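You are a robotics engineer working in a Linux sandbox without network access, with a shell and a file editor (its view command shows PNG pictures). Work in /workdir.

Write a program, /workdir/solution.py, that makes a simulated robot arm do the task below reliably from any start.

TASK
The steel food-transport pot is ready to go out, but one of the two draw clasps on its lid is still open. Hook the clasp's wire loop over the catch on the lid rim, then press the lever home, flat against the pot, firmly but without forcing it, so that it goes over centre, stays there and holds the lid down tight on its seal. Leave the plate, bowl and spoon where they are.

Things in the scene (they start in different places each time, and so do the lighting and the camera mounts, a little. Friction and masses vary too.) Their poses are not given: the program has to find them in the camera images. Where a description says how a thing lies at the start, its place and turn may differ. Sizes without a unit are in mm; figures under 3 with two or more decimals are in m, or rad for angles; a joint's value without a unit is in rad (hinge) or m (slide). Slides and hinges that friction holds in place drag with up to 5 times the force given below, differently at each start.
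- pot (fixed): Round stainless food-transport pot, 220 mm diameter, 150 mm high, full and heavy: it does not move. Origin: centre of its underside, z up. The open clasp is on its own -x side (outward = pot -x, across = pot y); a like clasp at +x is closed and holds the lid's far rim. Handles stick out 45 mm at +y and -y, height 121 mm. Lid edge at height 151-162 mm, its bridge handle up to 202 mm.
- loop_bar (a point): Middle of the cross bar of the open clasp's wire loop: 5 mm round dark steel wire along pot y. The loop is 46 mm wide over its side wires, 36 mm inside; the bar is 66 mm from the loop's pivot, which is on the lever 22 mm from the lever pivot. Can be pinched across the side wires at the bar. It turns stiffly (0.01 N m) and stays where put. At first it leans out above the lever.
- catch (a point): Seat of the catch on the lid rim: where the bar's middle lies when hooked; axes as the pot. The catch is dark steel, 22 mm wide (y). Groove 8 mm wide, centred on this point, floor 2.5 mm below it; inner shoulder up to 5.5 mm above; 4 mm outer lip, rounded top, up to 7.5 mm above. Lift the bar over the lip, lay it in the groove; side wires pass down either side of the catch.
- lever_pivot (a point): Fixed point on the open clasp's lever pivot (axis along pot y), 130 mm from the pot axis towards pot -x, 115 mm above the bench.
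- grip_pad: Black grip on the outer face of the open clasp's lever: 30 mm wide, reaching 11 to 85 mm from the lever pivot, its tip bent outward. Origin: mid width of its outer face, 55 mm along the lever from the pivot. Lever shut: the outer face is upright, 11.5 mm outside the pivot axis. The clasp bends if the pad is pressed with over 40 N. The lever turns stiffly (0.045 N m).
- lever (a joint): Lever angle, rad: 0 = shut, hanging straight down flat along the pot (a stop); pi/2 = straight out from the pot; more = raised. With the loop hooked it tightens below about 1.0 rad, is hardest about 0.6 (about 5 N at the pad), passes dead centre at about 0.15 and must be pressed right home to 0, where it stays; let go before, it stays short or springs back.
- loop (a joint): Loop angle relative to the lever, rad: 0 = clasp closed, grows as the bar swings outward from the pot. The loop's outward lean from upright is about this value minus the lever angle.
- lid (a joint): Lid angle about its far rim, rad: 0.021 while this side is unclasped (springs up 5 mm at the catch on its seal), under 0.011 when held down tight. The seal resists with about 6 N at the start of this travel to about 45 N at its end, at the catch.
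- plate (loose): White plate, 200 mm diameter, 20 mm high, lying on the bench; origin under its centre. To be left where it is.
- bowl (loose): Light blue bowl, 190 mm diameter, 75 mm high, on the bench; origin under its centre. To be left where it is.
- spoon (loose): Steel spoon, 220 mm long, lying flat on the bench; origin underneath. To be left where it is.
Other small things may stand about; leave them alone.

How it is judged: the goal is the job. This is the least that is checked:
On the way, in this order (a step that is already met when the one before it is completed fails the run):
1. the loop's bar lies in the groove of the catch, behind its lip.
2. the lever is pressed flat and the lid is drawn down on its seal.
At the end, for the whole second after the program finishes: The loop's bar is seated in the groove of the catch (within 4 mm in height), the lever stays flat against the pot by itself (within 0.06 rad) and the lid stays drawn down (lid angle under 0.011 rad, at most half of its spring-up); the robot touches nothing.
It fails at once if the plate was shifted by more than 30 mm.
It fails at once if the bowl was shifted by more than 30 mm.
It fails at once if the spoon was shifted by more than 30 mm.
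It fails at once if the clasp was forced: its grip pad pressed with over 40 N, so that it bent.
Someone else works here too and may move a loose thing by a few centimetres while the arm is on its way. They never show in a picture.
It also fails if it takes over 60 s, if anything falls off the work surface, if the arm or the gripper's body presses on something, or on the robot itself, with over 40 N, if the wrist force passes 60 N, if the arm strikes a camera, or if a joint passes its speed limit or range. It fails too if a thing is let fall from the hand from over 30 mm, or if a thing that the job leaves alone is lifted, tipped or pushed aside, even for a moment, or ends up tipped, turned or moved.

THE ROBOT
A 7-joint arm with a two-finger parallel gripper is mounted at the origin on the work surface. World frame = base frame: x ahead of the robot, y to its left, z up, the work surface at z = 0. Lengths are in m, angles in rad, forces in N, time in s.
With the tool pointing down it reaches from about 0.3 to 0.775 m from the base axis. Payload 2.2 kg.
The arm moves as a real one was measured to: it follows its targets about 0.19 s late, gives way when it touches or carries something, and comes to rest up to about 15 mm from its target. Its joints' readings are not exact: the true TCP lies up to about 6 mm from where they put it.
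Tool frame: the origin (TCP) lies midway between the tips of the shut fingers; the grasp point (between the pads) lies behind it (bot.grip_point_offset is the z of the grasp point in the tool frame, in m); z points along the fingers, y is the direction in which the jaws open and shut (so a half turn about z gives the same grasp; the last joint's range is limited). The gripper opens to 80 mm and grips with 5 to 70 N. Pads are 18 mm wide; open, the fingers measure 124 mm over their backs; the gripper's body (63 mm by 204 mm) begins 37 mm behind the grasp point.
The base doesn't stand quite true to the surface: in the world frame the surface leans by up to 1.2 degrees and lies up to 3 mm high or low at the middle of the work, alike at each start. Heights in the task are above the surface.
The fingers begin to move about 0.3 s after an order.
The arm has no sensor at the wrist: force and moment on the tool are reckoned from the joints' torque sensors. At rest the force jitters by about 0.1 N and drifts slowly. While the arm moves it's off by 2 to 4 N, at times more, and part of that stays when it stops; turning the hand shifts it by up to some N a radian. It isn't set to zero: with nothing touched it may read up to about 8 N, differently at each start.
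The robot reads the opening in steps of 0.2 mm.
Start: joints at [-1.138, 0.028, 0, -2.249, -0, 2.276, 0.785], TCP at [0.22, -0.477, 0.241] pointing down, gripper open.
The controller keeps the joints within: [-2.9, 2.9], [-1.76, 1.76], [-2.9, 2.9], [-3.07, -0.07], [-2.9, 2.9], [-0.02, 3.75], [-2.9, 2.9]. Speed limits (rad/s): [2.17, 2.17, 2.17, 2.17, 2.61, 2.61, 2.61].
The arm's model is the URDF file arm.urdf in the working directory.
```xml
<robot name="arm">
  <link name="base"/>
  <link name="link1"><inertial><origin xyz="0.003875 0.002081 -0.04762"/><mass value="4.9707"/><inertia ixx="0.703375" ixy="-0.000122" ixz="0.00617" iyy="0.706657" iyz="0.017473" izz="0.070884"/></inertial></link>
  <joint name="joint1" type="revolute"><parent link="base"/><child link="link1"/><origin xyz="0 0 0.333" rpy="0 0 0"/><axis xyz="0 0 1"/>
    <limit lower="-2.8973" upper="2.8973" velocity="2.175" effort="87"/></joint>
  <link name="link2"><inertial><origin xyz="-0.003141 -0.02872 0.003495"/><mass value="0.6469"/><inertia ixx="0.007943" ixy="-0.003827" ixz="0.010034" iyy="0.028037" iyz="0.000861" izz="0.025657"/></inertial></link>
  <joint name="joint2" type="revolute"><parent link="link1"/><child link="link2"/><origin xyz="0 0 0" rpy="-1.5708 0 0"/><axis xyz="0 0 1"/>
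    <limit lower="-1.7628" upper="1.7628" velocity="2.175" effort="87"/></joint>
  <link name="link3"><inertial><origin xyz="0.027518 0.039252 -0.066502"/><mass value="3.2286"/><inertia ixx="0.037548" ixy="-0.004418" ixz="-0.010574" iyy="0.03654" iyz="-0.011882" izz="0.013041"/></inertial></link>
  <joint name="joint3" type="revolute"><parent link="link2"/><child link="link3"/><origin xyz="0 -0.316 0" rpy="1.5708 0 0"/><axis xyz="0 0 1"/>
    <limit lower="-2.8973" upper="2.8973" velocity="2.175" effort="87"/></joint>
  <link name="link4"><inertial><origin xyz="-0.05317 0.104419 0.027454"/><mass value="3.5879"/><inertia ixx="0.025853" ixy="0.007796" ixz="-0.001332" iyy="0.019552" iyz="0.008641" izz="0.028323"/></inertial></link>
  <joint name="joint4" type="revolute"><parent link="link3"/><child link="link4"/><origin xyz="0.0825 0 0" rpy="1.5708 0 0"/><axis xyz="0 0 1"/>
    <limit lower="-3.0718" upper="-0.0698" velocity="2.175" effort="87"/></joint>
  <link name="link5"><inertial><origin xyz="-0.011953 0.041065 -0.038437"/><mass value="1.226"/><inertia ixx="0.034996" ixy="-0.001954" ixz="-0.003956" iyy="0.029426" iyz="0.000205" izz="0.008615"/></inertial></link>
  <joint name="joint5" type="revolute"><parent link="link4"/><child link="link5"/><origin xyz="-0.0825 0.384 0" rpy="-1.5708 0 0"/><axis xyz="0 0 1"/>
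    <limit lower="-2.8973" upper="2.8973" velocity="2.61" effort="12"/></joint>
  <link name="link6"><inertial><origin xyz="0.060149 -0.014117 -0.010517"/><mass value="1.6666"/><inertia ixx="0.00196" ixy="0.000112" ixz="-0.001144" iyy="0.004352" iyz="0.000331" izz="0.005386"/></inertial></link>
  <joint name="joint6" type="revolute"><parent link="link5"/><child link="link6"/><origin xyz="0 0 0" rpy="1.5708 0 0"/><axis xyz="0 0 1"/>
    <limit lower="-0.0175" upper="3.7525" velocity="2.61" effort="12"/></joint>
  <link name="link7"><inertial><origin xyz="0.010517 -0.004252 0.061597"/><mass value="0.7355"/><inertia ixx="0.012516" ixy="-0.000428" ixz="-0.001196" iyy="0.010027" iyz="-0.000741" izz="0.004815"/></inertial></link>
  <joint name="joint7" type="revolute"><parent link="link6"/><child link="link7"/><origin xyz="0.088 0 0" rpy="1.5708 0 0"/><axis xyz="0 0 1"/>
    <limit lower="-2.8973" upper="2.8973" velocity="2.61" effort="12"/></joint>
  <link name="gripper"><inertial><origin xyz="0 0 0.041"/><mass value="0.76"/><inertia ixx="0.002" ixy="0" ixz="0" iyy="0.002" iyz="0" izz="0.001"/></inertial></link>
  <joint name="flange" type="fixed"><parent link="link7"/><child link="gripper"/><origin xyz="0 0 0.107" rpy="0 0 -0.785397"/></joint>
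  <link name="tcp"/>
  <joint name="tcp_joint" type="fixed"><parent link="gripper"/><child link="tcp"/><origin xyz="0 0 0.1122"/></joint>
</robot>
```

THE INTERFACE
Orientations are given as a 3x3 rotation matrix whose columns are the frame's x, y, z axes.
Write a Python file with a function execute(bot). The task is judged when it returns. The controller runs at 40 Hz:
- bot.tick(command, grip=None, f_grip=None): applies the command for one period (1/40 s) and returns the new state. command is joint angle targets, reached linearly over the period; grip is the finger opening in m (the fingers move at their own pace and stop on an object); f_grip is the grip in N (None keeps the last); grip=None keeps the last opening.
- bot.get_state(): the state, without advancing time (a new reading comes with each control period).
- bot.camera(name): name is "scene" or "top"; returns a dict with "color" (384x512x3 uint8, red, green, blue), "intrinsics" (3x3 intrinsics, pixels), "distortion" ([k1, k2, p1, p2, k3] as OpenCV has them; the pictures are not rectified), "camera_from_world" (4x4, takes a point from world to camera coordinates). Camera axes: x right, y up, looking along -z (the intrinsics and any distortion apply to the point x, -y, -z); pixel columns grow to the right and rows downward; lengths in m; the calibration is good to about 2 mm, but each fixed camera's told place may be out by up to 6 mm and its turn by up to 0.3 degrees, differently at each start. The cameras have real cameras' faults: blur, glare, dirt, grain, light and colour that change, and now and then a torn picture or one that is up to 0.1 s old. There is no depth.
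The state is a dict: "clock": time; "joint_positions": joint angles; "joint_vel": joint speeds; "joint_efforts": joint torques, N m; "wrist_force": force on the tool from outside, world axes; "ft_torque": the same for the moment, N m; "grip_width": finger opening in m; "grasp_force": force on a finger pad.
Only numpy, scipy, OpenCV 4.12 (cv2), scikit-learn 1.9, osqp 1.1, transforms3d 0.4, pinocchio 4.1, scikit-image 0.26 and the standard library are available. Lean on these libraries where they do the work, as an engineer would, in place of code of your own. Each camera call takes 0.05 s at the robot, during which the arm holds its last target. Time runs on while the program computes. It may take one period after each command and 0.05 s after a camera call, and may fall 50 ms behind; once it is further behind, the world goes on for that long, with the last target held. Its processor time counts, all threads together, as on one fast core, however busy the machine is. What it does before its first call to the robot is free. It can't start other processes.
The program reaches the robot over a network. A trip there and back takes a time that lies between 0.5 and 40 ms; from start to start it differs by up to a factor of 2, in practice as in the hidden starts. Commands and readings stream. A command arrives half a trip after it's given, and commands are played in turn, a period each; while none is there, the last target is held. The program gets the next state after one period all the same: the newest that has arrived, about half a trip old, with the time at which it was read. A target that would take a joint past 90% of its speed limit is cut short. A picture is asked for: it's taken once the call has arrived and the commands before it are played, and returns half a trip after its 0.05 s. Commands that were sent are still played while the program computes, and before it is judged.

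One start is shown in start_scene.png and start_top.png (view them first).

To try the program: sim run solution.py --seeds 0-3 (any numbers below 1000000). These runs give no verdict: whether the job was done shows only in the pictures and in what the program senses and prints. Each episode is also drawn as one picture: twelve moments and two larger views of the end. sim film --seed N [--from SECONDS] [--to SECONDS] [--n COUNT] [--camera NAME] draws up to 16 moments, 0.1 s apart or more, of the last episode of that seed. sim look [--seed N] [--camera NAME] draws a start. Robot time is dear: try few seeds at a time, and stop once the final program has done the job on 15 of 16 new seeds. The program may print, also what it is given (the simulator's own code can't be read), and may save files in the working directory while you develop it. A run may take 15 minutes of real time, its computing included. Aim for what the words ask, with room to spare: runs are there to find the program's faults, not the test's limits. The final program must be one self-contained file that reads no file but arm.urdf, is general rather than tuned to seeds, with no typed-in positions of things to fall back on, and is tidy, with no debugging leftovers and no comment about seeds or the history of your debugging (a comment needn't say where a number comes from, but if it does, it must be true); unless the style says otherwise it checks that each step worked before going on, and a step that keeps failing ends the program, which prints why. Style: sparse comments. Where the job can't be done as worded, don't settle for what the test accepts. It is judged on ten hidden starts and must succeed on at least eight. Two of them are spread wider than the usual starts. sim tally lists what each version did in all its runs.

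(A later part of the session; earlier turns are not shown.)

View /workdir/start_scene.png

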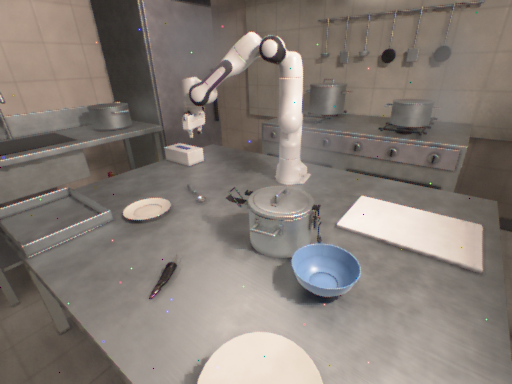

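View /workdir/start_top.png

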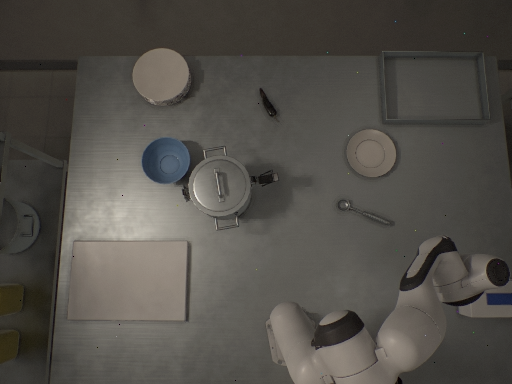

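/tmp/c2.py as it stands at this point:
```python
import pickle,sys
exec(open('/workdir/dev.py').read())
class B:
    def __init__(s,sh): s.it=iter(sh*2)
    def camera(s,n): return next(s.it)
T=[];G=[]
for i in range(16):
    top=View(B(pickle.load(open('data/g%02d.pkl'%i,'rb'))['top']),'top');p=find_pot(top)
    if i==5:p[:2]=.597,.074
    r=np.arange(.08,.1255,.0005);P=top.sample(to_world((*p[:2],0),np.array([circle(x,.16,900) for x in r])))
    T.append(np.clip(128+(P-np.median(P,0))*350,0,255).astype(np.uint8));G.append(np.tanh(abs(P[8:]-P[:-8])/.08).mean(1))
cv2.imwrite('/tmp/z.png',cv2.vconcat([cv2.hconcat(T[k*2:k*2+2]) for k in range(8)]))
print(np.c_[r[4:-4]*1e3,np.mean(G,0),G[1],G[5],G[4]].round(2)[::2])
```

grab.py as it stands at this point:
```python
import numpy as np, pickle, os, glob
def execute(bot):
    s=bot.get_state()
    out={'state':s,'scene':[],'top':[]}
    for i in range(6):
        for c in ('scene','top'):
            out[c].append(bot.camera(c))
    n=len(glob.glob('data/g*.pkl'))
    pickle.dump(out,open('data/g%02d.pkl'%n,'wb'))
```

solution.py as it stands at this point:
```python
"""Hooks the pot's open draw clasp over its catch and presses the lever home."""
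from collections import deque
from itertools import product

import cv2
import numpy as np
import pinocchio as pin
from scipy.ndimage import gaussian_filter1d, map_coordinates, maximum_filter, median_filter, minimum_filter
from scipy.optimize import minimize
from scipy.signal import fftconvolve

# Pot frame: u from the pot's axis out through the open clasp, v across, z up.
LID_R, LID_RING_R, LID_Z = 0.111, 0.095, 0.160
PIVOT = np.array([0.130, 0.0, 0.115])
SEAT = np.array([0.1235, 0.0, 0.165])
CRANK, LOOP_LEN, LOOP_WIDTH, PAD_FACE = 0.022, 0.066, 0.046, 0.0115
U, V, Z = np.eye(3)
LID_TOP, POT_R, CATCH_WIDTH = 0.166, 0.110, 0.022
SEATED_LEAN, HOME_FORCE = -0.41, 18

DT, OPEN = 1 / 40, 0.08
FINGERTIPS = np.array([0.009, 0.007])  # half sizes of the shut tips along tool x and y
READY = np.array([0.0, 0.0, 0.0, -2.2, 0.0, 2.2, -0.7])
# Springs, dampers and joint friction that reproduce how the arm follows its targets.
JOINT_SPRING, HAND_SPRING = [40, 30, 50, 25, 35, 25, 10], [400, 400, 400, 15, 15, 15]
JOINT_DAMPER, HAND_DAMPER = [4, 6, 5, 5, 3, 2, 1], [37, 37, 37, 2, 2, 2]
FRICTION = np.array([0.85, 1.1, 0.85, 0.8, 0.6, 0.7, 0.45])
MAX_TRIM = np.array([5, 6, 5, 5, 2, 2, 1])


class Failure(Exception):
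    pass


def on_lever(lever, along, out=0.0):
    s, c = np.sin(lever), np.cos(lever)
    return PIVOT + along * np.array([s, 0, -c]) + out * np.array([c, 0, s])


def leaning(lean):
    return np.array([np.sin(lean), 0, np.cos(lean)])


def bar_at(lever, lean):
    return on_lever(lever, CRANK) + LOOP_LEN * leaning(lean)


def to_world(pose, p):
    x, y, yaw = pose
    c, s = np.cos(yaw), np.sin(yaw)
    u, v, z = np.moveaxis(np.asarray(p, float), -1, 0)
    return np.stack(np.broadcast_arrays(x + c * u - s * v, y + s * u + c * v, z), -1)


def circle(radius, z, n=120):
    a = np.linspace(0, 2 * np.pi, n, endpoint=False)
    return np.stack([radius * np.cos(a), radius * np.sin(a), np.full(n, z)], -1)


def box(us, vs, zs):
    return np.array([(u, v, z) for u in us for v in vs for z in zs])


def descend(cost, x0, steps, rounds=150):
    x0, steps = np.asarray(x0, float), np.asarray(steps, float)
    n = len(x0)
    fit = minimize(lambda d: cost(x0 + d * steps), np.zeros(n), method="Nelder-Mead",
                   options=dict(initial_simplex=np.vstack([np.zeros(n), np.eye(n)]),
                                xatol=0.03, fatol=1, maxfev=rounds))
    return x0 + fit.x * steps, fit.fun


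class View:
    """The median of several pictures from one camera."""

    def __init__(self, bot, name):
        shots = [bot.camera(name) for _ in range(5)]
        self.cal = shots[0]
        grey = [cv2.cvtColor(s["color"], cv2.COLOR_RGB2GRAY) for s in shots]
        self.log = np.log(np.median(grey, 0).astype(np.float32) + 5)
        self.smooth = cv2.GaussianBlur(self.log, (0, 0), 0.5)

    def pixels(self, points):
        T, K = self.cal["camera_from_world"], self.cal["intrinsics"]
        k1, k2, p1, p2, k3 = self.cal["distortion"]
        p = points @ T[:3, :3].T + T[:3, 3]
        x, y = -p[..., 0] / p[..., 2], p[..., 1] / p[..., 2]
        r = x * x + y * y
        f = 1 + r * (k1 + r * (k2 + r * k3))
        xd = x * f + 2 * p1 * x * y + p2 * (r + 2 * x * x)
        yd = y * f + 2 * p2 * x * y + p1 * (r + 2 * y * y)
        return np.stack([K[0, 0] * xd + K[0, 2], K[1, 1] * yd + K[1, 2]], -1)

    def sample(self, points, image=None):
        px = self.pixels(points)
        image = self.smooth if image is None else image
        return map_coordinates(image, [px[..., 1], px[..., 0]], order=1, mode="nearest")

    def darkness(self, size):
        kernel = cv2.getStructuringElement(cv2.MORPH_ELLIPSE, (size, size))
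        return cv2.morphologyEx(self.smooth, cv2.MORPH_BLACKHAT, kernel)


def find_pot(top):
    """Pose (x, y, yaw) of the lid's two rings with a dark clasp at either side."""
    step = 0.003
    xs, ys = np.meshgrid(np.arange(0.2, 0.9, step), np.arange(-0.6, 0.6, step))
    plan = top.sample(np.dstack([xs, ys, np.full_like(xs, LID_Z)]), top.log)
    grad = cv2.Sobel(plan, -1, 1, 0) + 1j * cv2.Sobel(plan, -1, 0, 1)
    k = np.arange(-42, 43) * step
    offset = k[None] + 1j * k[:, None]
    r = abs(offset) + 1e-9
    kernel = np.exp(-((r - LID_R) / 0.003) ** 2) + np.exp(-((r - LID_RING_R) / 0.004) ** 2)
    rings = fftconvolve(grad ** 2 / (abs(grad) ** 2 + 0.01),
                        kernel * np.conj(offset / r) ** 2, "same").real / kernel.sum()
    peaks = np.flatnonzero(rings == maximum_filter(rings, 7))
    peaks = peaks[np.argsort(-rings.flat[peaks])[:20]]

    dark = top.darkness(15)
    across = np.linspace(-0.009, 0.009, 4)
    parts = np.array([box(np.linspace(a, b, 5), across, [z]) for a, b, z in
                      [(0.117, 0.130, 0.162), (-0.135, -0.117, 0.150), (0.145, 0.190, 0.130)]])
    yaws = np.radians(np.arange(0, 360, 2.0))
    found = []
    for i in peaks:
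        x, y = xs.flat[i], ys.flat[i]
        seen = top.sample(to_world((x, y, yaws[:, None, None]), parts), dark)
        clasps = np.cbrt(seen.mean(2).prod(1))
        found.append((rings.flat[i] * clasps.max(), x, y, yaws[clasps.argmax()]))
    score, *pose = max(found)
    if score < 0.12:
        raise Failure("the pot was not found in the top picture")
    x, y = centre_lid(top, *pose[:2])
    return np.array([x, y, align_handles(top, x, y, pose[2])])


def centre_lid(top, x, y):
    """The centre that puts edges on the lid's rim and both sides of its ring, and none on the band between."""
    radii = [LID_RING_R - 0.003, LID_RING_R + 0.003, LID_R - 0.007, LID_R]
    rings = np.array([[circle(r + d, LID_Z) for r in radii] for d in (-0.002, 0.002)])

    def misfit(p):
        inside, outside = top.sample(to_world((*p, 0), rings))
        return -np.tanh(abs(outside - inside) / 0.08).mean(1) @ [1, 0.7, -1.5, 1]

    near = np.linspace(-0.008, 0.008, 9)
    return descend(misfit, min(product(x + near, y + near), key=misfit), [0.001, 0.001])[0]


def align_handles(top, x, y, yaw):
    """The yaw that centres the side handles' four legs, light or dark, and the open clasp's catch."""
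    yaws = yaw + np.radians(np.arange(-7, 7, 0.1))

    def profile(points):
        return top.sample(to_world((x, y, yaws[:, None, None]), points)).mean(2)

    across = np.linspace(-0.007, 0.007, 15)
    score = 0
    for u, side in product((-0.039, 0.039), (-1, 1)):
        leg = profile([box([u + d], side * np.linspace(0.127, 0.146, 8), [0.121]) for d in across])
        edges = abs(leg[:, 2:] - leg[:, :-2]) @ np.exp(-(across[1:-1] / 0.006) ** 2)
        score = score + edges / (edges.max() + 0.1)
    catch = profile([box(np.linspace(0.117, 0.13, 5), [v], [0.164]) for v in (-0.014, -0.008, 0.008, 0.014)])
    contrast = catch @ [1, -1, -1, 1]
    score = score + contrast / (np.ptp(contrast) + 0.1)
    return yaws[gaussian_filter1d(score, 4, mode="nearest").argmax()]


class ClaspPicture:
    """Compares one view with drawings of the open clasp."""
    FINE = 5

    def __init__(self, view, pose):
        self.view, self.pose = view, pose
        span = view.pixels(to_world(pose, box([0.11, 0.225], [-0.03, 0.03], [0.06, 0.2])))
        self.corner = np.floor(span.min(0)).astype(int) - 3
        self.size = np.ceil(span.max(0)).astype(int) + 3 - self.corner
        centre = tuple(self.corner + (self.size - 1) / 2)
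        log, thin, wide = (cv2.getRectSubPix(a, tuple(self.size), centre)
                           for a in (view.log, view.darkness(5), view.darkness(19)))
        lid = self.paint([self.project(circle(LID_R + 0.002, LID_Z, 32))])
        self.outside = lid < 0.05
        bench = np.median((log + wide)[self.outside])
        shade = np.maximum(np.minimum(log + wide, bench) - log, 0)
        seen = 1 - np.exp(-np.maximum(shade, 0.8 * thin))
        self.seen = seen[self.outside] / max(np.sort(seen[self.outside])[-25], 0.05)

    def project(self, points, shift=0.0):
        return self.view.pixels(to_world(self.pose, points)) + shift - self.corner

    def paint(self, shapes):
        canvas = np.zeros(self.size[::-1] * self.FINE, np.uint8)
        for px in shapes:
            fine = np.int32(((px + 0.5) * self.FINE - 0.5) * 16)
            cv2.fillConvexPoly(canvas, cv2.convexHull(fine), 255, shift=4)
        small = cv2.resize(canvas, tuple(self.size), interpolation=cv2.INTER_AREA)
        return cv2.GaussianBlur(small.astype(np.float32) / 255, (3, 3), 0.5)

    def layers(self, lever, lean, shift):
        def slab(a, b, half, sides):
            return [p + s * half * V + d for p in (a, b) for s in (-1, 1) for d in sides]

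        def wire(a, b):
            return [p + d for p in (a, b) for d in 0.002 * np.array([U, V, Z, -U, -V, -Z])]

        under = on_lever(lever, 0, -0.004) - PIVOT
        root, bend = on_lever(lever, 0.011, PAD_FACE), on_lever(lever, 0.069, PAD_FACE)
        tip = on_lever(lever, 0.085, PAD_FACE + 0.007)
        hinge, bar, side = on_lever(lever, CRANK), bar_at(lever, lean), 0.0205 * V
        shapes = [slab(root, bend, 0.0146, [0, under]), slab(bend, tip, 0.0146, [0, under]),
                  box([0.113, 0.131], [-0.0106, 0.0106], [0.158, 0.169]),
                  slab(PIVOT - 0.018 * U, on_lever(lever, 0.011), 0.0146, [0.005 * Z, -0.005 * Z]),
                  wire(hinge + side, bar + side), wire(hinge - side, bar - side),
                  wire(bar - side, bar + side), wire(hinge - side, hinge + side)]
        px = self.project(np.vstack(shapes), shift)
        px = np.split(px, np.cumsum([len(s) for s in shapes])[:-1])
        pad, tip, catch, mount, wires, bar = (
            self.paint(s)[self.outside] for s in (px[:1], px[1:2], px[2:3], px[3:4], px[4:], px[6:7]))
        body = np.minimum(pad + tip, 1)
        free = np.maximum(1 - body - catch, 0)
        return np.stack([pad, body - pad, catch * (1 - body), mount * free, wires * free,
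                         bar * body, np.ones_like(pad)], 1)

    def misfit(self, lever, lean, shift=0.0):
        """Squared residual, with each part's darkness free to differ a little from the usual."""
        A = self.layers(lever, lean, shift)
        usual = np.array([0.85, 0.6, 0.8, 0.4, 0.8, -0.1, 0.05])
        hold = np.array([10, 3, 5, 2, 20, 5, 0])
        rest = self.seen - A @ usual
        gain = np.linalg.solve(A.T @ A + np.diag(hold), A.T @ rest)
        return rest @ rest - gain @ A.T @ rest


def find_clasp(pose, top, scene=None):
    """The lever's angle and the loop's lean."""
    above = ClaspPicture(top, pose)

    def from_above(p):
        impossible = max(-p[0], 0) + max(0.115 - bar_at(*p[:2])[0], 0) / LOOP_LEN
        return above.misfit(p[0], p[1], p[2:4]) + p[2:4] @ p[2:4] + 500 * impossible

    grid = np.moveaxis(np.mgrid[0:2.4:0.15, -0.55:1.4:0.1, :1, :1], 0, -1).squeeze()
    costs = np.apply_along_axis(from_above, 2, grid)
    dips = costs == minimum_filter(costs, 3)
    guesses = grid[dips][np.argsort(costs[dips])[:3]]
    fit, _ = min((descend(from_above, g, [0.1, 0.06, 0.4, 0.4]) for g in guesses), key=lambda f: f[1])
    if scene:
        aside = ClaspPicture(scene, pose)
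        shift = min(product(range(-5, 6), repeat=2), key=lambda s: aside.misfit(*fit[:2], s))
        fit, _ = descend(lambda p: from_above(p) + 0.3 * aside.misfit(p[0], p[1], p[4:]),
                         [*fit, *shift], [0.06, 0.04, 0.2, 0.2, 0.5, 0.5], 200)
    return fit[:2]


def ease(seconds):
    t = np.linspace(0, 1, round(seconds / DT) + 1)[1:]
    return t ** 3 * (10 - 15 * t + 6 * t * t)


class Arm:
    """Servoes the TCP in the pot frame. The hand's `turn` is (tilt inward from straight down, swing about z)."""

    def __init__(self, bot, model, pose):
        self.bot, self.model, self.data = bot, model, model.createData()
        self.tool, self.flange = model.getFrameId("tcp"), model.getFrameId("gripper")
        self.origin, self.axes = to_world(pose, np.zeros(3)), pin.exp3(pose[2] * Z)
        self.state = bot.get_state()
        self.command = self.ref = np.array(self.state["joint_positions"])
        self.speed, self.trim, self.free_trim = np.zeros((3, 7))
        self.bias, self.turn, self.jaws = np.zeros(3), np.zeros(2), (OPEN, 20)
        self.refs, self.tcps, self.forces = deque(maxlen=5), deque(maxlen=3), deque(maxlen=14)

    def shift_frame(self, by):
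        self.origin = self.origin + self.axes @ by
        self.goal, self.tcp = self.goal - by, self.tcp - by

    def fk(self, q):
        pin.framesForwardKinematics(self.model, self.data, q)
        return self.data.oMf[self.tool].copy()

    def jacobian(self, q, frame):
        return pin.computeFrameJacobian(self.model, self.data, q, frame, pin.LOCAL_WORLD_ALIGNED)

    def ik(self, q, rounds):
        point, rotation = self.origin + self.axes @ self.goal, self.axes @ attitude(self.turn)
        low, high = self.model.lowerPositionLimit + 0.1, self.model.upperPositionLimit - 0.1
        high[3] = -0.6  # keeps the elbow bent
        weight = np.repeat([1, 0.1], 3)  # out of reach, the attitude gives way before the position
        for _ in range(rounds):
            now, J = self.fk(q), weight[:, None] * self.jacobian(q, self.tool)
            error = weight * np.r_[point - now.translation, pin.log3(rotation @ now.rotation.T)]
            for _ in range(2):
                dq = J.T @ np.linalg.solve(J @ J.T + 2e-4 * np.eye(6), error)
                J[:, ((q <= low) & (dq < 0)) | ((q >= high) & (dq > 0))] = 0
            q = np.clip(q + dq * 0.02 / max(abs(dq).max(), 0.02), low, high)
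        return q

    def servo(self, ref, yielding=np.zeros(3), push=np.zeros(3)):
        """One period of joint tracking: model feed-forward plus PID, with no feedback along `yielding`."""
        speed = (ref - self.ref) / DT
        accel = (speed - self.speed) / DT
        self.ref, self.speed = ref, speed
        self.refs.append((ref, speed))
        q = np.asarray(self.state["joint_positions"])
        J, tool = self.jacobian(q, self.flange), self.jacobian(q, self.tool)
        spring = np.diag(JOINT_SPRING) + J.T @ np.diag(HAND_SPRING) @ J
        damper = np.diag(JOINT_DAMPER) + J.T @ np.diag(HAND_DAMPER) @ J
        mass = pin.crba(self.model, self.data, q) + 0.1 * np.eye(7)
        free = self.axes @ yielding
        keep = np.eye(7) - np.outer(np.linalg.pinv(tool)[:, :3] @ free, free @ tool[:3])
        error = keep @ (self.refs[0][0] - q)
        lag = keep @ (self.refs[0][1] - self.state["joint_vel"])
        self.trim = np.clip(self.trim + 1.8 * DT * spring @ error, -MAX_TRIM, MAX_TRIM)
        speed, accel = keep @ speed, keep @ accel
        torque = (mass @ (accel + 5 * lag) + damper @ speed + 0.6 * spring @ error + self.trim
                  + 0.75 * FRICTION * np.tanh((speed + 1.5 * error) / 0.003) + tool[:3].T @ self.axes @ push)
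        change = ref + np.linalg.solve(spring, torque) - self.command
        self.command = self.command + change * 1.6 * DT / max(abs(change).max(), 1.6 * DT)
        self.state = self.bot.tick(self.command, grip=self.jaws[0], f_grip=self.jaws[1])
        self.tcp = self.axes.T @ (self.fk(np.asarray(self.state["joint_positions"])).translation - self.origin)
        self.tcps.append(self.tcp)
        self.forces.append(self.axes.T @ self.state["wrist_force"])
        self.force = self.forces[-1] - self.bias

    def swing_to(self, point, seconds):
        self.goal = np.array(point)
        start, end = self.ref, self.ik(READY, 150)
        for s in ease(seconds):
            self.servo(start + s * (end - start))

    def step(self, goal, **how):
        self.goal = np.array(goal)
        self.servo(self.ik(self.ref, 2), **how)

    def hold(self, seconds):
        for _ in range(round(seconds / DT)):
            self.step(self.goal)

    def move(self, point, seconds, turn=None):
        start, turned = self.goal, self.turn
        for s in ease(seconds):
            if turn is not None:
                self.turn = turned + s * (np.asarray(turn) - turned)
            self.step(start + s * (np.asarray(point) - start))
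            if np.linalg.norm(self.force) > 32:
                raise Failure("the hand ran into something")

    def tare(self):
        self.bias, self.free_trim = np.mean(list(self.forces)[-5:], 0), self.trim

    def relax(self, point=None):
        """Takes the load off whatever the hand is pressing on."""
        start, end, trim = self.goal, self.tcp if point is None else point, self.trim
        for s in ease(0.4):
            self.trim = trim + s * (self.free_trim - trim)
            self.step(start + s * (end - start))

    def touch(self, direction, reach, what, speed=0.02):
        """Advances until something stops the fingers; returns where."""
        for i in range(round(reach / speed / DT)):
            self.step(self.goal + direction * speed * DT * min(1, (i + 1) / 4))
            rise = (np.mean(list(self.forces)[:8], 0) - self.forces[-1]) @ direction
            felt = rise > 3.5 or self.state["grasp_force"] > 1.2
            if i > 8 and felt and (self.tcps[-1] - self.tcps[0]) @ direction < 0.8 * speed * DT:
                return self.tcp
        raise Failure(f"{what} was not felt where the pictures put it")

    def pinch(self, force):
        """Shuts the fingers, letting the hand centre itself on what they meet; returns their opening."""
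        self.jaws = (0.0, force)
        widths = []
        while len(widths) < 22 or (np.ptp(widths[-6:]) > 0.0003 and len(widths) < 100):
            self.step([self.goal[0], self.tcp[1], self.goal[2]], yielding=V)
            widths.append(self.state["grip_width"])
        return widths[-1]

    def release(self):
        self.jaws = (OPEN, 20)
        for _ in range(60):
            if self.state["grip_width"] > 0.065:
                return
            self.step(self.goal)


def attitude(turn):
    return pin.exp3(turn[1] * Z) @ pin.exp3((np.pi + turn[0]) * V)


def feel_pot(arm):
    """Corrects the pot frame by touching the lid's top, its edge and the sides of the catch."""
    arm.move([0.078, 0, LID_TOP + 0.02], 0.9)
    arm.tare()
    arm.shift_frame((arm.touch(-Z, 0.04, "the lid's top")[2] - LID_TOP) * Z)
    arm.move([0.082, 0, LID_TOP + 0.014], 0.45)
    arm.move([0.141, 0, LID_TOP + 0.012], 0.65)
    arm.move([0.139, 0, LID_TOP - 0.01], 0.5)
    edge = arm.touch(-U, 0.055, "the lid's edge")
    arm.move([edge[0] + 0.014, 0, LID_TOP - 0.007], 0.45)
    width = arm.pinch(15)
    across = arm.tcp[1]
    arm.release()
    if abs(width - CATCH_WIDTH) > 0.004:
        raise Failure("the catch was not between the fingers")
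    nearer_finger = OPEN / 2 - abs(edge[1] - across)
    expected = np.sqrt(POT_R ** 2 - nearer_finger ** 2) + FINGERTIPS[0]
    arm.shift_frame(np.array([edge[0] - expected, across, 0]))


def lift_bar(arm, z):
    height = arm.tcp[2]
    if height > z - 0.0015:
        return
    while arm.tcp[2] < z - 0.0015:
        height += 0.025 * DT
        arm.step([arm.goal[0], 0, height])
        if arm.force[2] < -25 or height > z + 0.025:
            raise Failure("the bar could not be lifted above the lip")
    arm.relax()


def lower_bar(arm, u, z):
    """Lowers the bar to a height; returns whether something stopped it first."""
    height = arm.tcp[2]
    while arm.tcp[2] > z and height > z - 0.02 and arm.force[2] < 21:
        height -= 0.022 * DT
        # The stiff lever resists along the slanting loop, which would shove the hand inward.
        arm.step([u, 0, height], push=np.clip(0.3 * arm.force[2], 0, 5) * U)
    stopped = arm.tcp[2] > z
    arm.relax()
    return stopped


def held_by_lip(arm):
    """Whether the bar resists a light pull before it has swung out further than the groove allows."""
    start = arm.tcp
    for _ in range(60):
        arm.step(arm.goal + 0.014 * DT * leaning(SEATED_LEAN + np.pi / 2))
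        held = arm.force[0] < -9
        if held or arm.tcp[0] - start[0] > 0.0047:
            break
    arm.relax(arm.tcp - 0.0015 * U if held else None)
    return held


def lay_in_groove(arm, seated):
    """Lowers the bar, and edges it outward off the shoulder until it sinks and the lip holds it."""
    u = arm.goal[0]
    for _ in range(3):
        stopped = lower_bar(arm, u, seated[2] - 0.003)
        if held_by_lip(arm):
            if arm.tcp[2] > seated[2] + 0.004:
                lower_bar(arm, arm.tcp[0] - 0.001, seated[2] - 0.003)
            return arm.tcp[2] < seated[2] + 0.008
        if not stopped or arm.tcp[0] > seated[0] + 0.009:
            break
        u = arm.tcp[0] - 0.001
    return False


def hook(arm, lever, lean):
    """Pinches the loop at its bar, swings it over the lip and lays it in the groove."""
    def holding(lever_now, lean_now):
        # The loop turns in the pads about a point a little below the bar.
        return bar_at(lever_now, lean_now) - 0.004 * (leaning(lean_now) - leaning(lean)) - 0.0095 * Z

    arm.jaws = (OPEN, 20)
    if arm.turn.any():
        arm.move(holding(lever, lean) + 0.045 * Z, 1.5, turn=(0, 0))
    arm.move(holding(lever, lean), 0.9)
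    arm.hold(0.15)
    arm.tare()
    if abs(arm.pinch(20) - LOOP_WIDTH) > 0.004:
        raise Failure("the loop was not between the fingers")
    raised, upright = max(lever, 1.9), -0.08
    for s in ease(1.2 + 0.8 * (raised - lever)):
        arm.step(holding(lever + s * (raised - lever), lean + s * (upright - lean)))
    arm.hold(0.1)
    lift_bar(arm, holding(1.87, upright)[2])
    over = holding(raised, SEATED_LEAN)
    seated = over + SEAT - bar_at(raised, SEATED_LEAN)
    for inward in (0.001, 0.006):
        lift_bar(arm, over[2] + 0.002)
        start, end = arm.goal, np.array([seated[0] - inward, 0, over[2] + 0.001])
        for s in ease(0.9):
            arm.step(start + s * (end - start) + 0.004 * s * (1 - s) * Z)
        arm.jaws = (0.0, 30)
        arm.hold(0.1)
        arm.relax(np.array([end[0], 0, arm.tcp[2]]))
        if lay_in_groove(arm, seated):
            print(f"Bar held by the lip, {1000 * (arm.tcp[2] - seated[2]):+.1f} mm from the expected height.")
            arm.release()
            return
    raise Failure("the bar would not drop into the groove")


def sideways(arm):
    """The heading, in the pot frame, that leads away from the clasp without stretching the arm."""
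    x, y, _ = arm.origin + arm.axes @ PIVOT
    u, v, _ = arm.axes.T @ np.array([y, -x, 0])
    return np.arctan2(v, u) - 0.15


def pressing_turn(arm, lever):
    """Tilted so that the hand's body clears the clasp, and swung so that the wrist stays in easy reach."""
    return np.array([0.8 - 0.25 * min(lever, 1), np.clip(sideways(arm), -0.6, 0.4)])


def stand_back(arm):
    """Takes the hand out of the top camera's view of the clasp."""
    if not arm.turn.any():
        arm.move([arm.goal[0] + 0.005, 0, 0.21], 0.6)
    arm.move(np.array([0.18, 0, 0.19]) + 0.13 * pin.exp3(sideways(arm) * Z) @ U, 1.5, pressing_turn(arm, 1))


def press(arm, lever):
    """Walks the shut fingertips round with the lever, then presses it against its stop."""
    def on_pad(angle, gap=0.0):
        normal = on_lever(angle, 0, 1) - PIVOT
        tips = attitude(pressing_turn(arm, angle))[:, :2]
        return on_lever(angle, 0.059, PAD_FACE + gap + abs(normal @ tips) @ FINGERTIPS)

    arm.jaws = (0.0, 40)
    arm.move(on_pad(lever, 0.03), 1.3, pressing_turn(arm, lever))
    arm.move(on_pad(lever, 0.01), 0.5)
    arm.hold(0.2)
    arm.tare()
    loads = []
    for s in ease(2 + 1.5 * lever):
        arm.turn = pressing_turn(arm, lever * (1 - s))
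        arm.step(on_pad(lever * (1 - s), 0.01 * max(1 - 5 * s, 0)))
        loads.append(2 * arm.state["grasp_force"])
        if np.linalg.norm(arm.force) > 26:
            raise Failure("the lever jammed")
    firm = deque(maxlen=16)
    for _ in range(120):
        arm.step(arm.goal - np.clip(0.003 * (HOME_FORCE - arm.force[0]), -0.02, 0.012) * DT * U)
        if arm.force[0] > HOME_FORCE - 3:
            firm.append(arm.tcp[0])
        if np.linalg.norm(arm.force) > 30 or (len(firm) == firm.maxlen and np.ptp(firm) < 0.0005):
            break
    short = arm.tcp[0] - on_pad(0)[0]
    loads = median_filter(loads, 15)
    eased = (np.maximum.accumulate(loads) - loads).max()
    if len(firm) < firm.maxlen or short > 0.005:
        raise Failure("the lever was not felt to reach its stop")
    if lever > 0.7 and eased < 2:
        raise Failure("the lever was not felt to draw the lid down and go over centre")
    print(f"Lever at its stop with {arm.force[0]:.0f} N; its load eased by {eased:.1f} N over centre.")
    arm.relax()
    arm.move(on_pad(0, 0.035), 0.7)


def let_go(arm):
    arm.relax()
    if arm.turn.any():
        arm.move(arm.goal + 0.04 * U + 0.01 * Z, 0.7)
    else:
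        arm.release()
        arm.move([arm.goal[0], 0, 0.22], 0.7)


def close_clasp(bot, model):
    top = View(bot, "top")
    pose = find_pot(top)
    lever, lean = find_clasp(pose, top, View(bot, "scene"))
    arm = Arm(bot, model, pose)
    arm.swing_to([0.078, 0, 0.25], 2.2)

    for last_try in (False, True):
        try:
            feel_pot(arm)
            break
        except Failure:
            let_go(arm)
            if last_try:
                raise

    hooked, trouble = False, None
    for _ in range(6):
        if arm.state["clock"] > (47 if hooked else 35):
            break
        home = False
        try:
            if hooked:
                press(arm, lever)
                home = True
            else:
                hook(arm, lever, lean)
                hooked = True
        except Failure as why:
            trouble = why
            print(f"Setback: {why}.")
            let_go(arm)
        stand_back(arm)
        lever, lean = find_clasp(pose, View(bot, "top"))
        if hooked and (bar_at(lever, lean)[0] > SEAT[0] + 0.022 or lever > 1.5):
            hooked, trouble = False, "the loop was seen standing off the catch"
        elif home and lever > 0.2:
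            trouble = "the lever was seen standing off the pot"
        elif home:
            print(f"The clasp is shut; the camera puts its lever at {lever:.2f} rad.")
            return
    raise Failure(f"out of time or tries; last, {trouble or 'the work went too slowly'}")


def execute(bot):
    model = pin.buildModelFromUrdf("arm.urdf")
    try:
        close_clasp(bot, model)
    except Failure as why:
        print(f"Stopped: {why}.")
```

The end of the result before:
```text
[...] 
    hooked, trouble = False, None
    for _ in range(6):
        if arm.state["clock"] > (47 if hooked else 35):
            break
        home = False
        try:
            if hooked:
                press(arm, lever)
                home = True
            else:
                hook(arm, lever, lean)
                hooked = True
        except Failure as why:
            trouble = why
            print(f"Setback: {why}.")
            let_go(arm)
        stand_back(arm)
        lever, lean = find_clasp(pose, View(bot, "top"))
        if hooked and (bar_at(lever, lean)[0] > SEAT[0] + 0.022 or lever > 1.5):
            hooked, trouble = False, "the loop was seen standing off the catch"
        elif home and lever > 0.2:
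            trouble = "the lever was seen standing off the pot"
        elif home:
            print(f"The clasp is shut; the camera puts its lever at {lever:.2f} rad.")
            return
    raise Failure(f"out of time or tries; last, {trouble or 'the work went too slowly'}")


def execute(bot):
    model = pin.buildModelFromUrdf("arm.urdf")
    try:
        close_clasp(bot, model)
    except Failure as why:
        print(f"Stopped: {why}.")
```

```bash
cd /workdir; python - <<'E'
v=open('dev.py').read()
def rep(a,b):
    global v
    assert v.count(a)==1,a
    v=v.replace(a,b)
rep('''    if score < 0.12:
        raise Failure("the pot was not found in the top picture")
''','''    if score < 0.08:
        return None
''')
rep('with a dark clasp at either side."""','with a dark clasp at either side, or None."""')
rep('''    top = View(bot, "top")
    pose = find_pot(top)
''','''    for _ in range(3):
        top = View(bot, "top")
        pose = find_pot(top)
        if pose is not None:
            break
    else:
        raise Failure("the pot was not found in the top pictures")
''')
rep("SEAT[0] + 0.022 or","SEAT[0] + 0.028 or")
rep("that reproduce how","that roughly reproduce how")
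rep("        loads.append(2 * arm.state[\"grasp_force\"])\n","        loads.append(2 * arm.state[\"grasp_force\"])  # both fingers\n")
open('dev.py','w').write(v)
E
grep -v '#DBG' dev.py > solution.py; sim run solution.py --seeds 100-107
```

```text
seed 100: ran (33.18 s, 0.92 s of it while the program computed)
  peaks (forces smoothed over 0.04 s; joint_speed as a share of its limit): {'wrist_N': 21.34, 'joint_speed': 0.54}
  printed:
    Bar held by the lip, +2.3 mm from the expected height.
    Lever at its stop with 19 N; its load eased by 4.9 N over centre.
    The clasp is shut; the camera puts its lever at 0.02 rad.
seed 101: ran (34.37 s, 0.88 s of it while the program computed)
  peaks (forces smoothed over 0.04 s; joint_speed as a share of its limit): {'wrist_N': 19.77, 'joint_speed': 0.5}
  printed:
    Bar held by the lip, +2.0 mm from the expected height.
    Lever at its stop with 18 N; its load eased by 5.1 N over centre.
    The clasp is shut; the camera puts its lever at 0.06 rad.
seed 102: ran (32.86 s, 0.85 s of it while the program computed)
  peaks (forces smoothed over 0.04 s; joint_speed as a share of its limit): {'wrist_N': 22.7, 'joint_speed': 0.49}
  printed:
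    Bar held by the lip, +1.5 mm from the expected height.
    Lever at its stop with 19 N; its load eased by 5.3 N over centre.
    The clasp is shut; the camera puts its lever at 0.08 rad.
seed 103: ran (32.64 s, 0.8 s of it while the program computed)
  peaks (forces smoothed over 0.04 s; joint_speed as a share of its limit): {'wrist_N': 23.37, 'joint_speed': 0.62}
  printed:
    Bar held by the lip, +1.5 mm from the expected height.
    Lever at its stop with 20 N; its load eased by 5.2 N over centre.
    The clasp is shut; the camera puts its lever at 0.01 rad.
seed 104: ran (33.52 s, 0.93 s of it while the program computed)
  peaks (forces smoothed over 0.04 s; joint_speed as a share of its limit): {'wrist_N': 21.25, 'joint_speed': 0.61}
  printed:
    Bar held by the lip, +3.2 mm from the expected height.
    Lever at its stop with 20 N; its load eased by 6.1 N over centre.
    The clasp is shut; the camera puts its lever at 0.03 rad.
seed 105: ran (33.66 s, 0.76 s of it while the program computed)
  peaks (forces smoothed over 0.04 s; joint_speed as a share of its limit): {'wrist_N': 21.68, 'joint_speed': 0.5}
  printed:
    Bar held by the lip, +1.7 mm from the expected height.
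    Lever at its stop with 19 N; its load eased by 4.7 N over centre.
    The clasp is shut; the camera puts its lever at 0.05 rad.
seed 106: ran (33.02 s, 0.74 s of it while the program computed)
  peaks (forces smoothed over 0.04 s; joint_speed as a share of its limit): {'wrist_N': 23.91, 'joint_speed': 0.6}
  printed:
    Bar held by the lip, +1.0 mm from the expected height.
    Lever at its stop with 19 N; its load eased by 5.1 N over centre.
    The clasp is shut; the camera puts its lever at 0.00 rad.
seed 107: ran (34.23 s, 0.88 s of it while the program computed)
  peaks (forces smoothed over 0.04 s; joint_speed as a share of its limit): {'wrist_N': 22.48, 'joint_speed': 0.52}
  printed:
    Bar held by the lip, +2.8 mm from the expected height.
    Lever at its stop with 19 N; its load eased by 5.8 N over centre.
    The clasp is shut; the camera puts its lever at 0.04 rad.
seed 100 drawn, picture: /workdir/pics/film_46_100.png
seed 101 drawn, picture: /workdir/pics/film_46_101.png
seed 102 drawn, picture: /workdir/pics/film_46_102.png
seed 103 drawn, picture: /workdir/pics/film_46_103.png
seed 104 drawn, picture: /workdir/pics/film_46_104.png
seed 105 drawn, picture: /workdir/pics/film_46_105.png
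seed 106 drawn, picture: /workdir/pics/film_46_106.png
seed 107 drawn, picture: /workdir/pics/film_46_107.png
8 run
```

View /workdir/pics/film_46_103.png

```bash
cd /workdir; sim film --seed 103 --from 21 --to 30 --n 6 --camera top; sim tally solution.py
```

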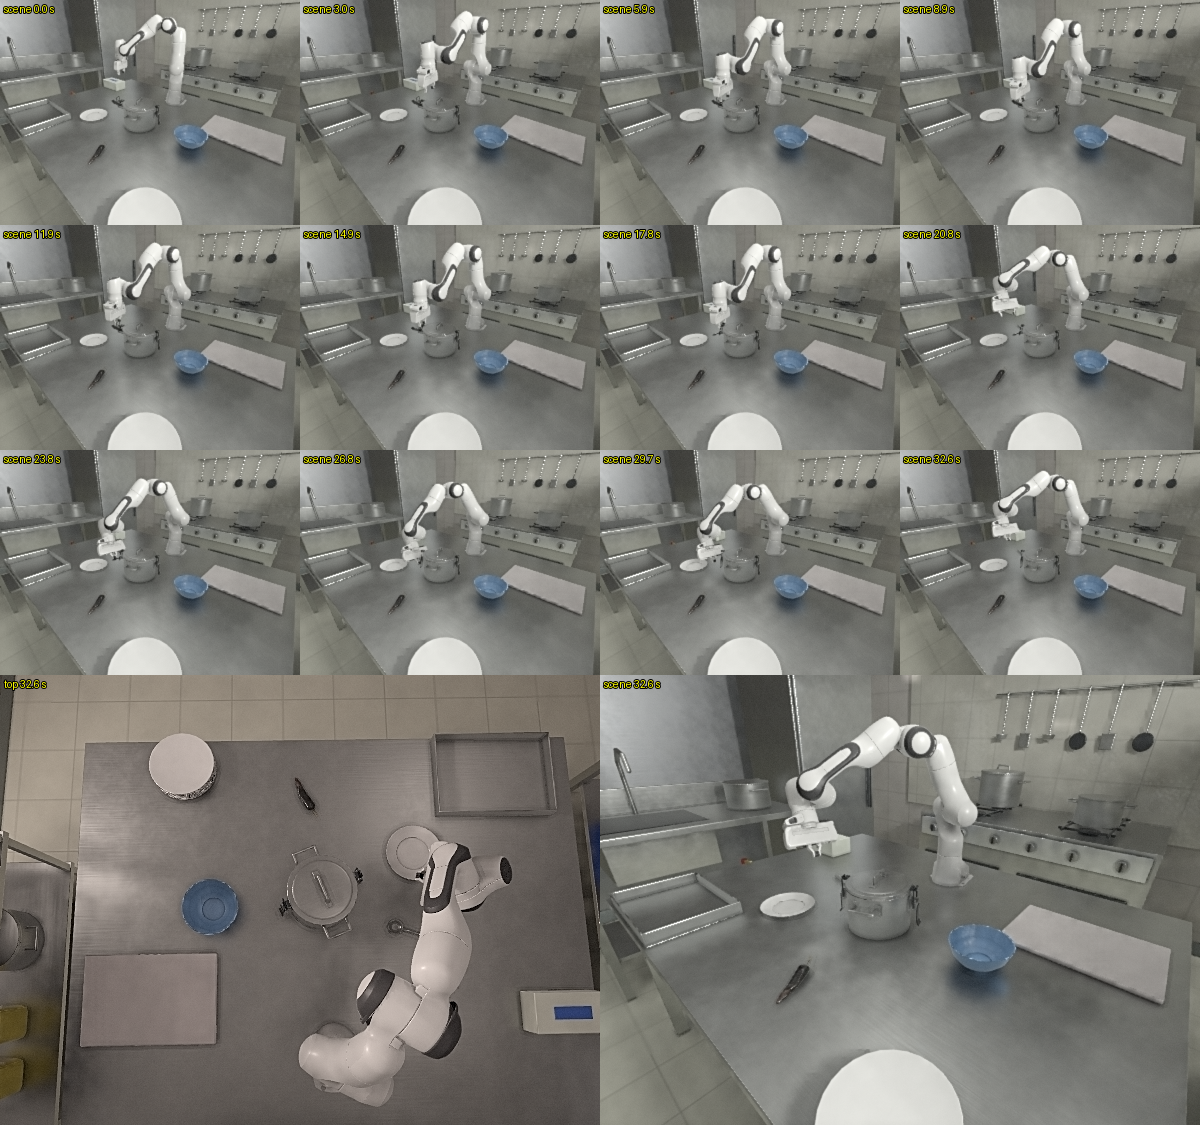

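```text
picture: /workdir/pics/part_1_103.png
version 1, grab.py: 2 runs, on seeds 0-1; peak wrist force 0 N, highest fall 0 mm, largest shift of a thing to be left alone 0 mm
version 2, grab.py: 14 runs, on seeds 2-15; peak wrist force 0 N, highest fall 0 mm, largest shift of a thing to be left alone 0 mm
version 3, run1.py: 1 runs, on seeds 0; peak wrist force 16 N, highest fall 0 mm, largest shift of a thing to be left alone 0 mm
version 4, run1.py: 1 runs, on seeds 0; peak wrist force 12 N, highest fall 0 mm, largest shift of a thing to be left alone 0 mm
version 5, run1.py: 1 runs, on seeds 0; peak wrist force 20 N, highest fall 0 mm, largest shift of a thing to be left alone 0 mm
version 6, dev.py: 3 runs, on seeds 0-2; peak wrist force 31 N, highest fall 0 mm, largest shift of a thing to be left alone 0 mm
version 7, dev.py: 4 runs, on seeds 1-4; peak wrist force 26 N, highest fall 0 mm, largest shift of a thing to be left alone 0 mm
version 8, dev.py: 6 runs, on seeds 1,3,5-8; peak wrist force 25 N, highest fall 0 mm, largest shift of a thing to be left alone 0 mm
version 9, devA.py: 1 runs, on seeds 9; peak wrist force 23 N, highest fall 0 mm, largest shift of a thing to be left alone 0 mm
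version 10, devB.py: 1 runs, on seeds 10; peak wrist force 25 N, highest fall 0 mm, largest shift of a thing to be left alone 0 mm
version 11, dev.py: 4 runs, on seeds 11-14; peak wrist force 23 N, highest fall 0 mm, largest shift of a thing to be left alone 0 mm
version 12, solution.py as it stands: 8 runs, on seeds 100-107; peak wrist force 24 N, highest fall 0 mm, largest shift of a thing to be left alone 0 mm
```

```bash
cd /workdir; sim run solution.py --seeds 108-115 | grep -v -e drawn -e printed; sim tally solution.py | tail -1; python - <<'E'
import cv2,glob
T=[]
for s in range(100,116):
    im=cv2.imread(sorted(glob.glob('pics/film_*_%d.png'%s))[-1])
    c=cv2.resize(im[820:980,205:405],None,fx=2.4,fy=2.4,interpolation=cv2.INTER_CUBIC);cv2.putText(c,str(s),(5,20),0,.7,(0,255,255),2);T.append(c)
cv2.imwrite('/tmp/z.png',cv2.vconcat([cv2.hconcat(T[k*4:k*4+4]) for k in range(4)]))
E
```

View /tmp/z.png

```text
seed 108: ran (34.48 s, 0.78 s of it while the program computed)
  peaks (forces smoothed over 0.04 s; joint_speed as a share of its limit): {'wrist_N': 23.04, 'joint_speed': 0.51}
    Bar held by the lip, +1.4 mm from the expected height.
    Lever at its stop with 19 N; its load eased by 5.6 N over centre.
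    The clasp is shut; the camera puts its lever at 0.11 rad.
seed 109: ran (34.16 s, 0.82 s of it while the program computed)
  peaks (forces smoothed over 0.04 s; joint_speed as a share of its limit): {'wrist_N': 23.06, 'joint_speed': 0.57}
    Bar held by the lip, +1.5 mm from the expected height.
    Lever at its stop with 20 N; its load eased by 4.6 N over centre.
    The clasp is shut; the camera puts its lever at 0.15 rad.
seed 110: ran (34.02 s, 0.87 s of it while the program computed)
  peaks (forces smoothed over 0.04 s; joint_speed as a share of its limit): {'wrist_N': 21.43, 'joint_speed': 0.52}
    Bar held by the lip, +2.0 mm from the expected height.
    Lever at its stop with 19 N; its load eased by 5.9 N over centre.
    The clasp is shut; the camera puts its lever at 0.05 rad.
seed 111: ran (33.43 s, 0.78 s of it while the program computed)
  peaks (forces smoothed over 0.04 s; joint_speed as a share of its limit): {'wrist_N': 25.48, 'joint_speed': 0.5}
    Bar held by the lip, +1.6 mm from the expected height.
    Lever at its stop with 19 N; its load eased by 5.1 N over centre.
    The clasp is shut; the camera puts its lever at 0.08 rad.
seed 112: ran (33.39 s, 0.93 s of it while the program computed)
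  peaks (forces smoothed over 0.04 s; joint_speed as a share of its limit): {'wrist_N': 21.98, 'joint_speed': 0.61}
    Bar held by the lip, +2.7 mm from the expected height.
    Lever at its stop with 20 N; its load eased by 5.0 N over centre.
    The clasp is shut; the camera puts its lever at 0.00 rad.
seed 113: ran (33.9 s, 0.78 s of it while the program computed)
  peaks (forces smoothed over 0.04 s; joint_speed as a share of its limit): {'wrist_N': 24.44, 'joint_speed': 0.61}
    Bar held by the lip, +0.8 mm from the expected height.
    Lever at its stop with 19 N; its load eased by 4.9 N over centre.
    The clasp is shut; the camera puts its lever at 0.04 rad.
seed 114: ran (33.57 s, 0.73 s of it while the program computed)
  peaks (forces smoothed over 0.04 s; joint_speed as a share of its limit): {'wrist_N': 23.07, 'joint_speed': 0.61}
    Bar held by the lip, +1.1 mm from the expected height.
    Lever at its stop with 19 N; its load eased by 5.5 N over centre.
    The clasp is shut; the camera puts its lever at 0.00 rad.
seed 115: ran (34.58 s, 0.86 s of it while the program computed)
  peaks (forces smoothed over 0.04 s; joint_speed as a share of its limit): {'wrist_N': 22.75, 'joint_speed': 0.52}
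    Bar held by the lip, +1.1 mm from the expected height.
    Lever at its stop with 19 N; its load eased by 5.7 N over centre.
    The clasp is shut; the camera puts its lever at 0.12 rad.
8 run
version 12, solution.py as it stands: 16 runs, on seeds 100-115; peak wrist force 26 N, highest fall 0 mm, largest shift of a thing to be left alone 0 mm
```

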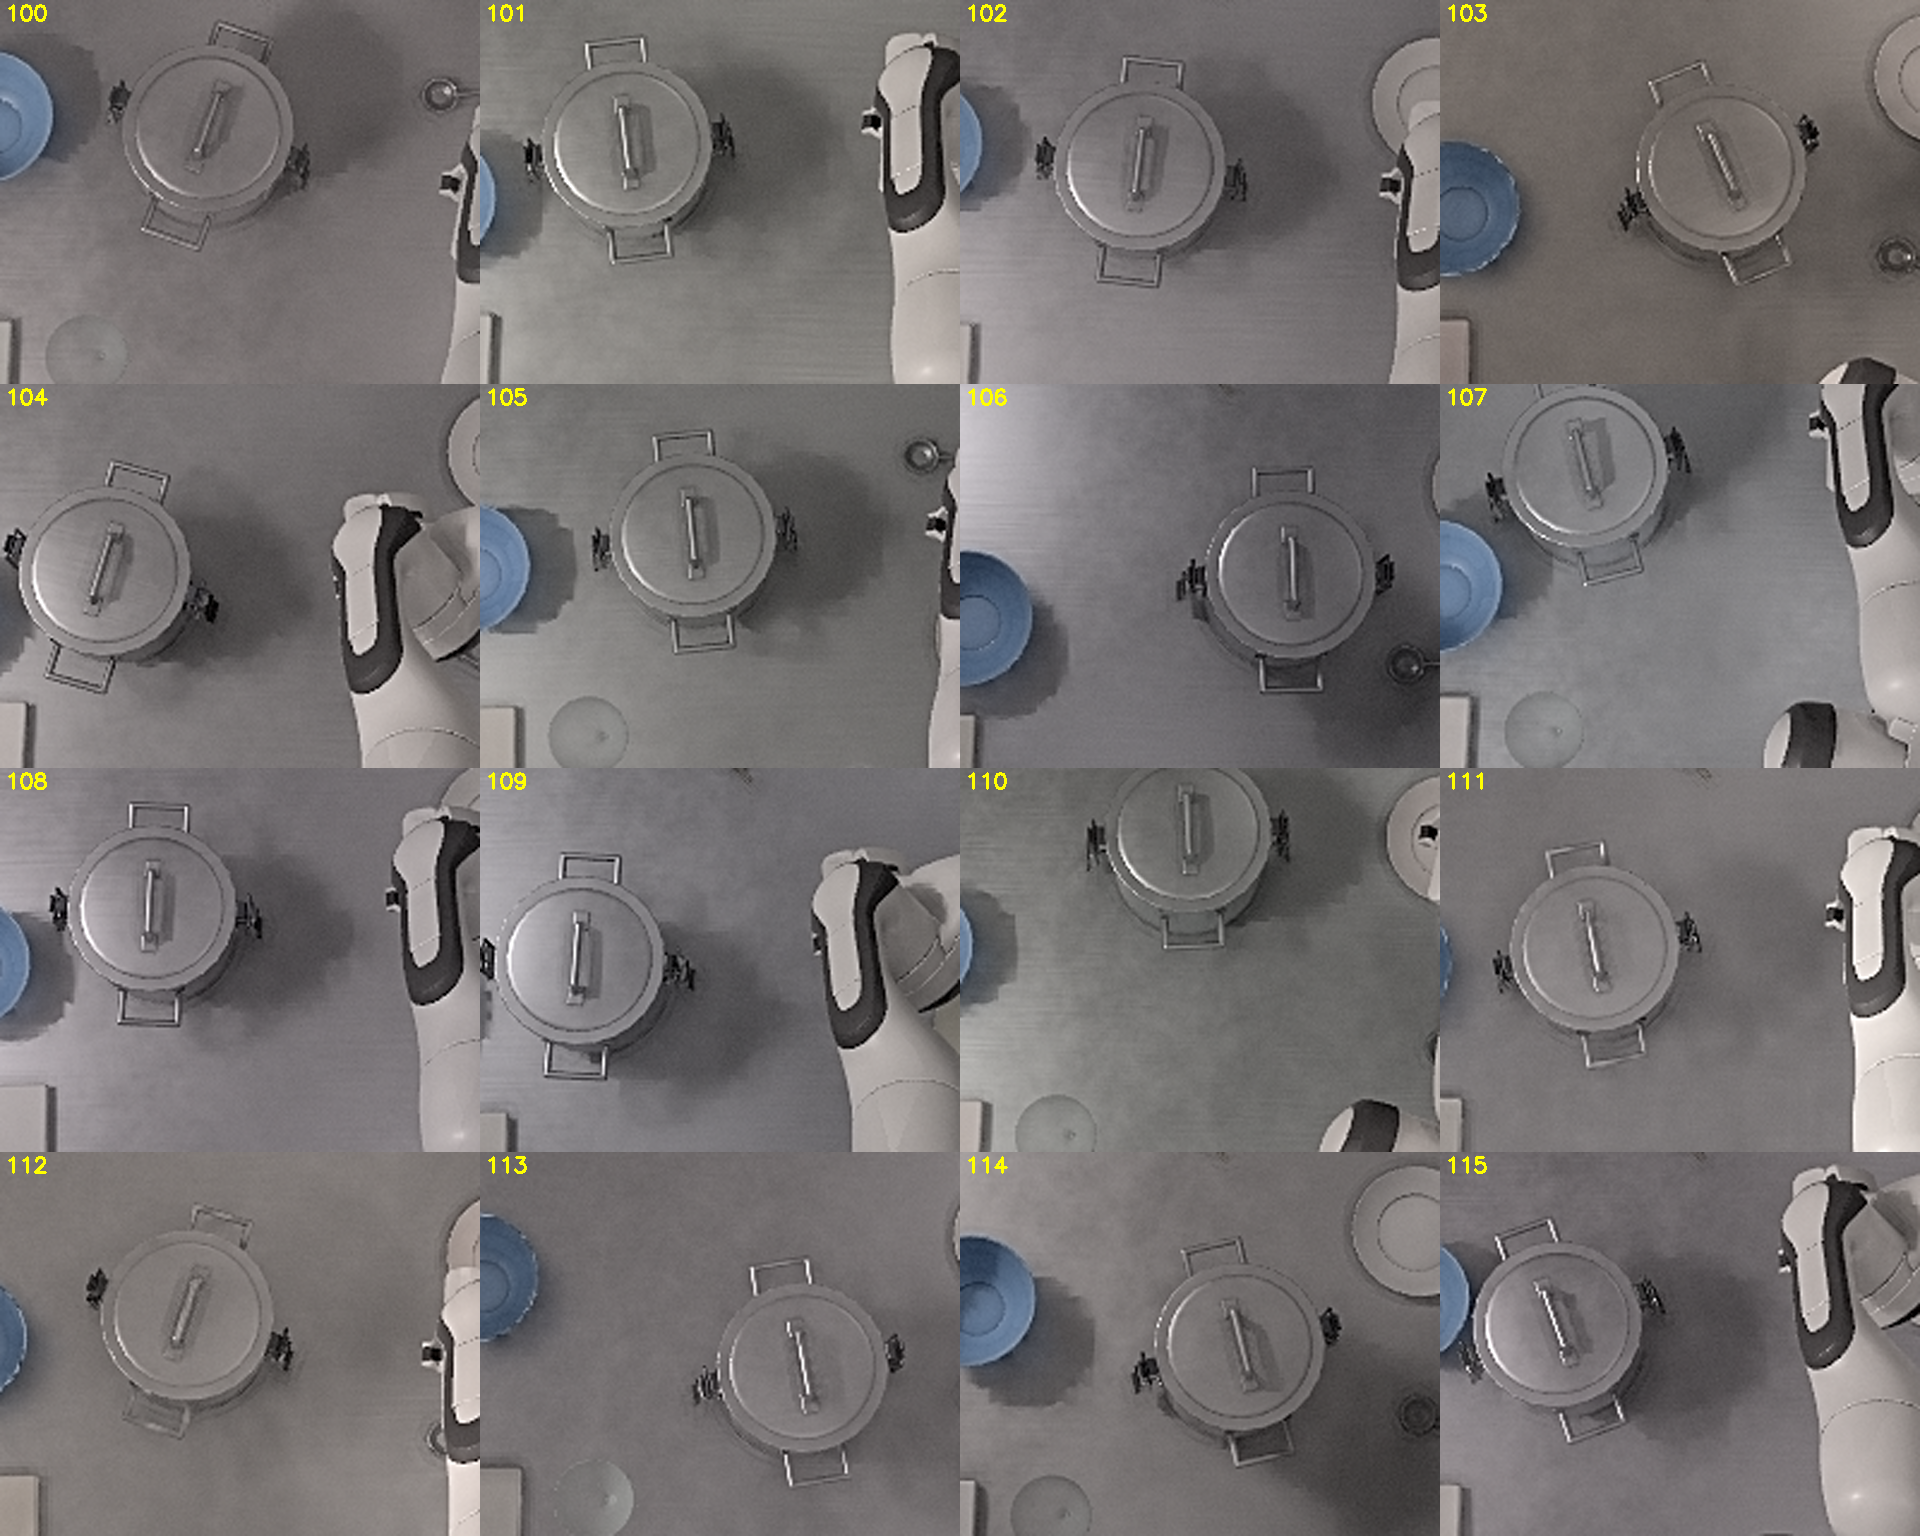

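```bash
cd /workdir; cat > /tmp/far.py <<'E'
import pickle,glob
exec(open('/workdir/solution.py').read())
class B:
    def __init__(s,sh): s.it=iter(sh*2)
    def camera(s,n): return next(s.it)
r=[]
for f in sorted(glob.glob('data/g*.pkl')):
    top=View(B(pickle.load(open(f,'rb'))['top']),'top');p=find_pot(top);r.append(round(float(find_clasp(p+[0,0,np.pi],top)[0]),2))
print(sorted(r))
E
python /tmp/far.py; rm -rf dev*.py run1.py t[123].py arm.py vis.py grab.py old data __pycache__; grep -n -i -E "seed|dbg|pickle" solution.py; ls; sim tally solution.py | tail -1
```

```text
[0.0, 0.0, 0.0, 0.0, 0.0, 0.0, 0.0, 0.0, 0.0, 0.0, 0.01, 0.01, 0.03, 0.05, 0.14, 1.23]
arm.urdf
pics
solution.py
start_scene.png
start_top.png
version 12, solution.py as it stands: 16 runs, on seeds 100-115; peak wrist force 26 N, highest fall 0 mm, largest shift of a thing to be left alone 0 mm
```

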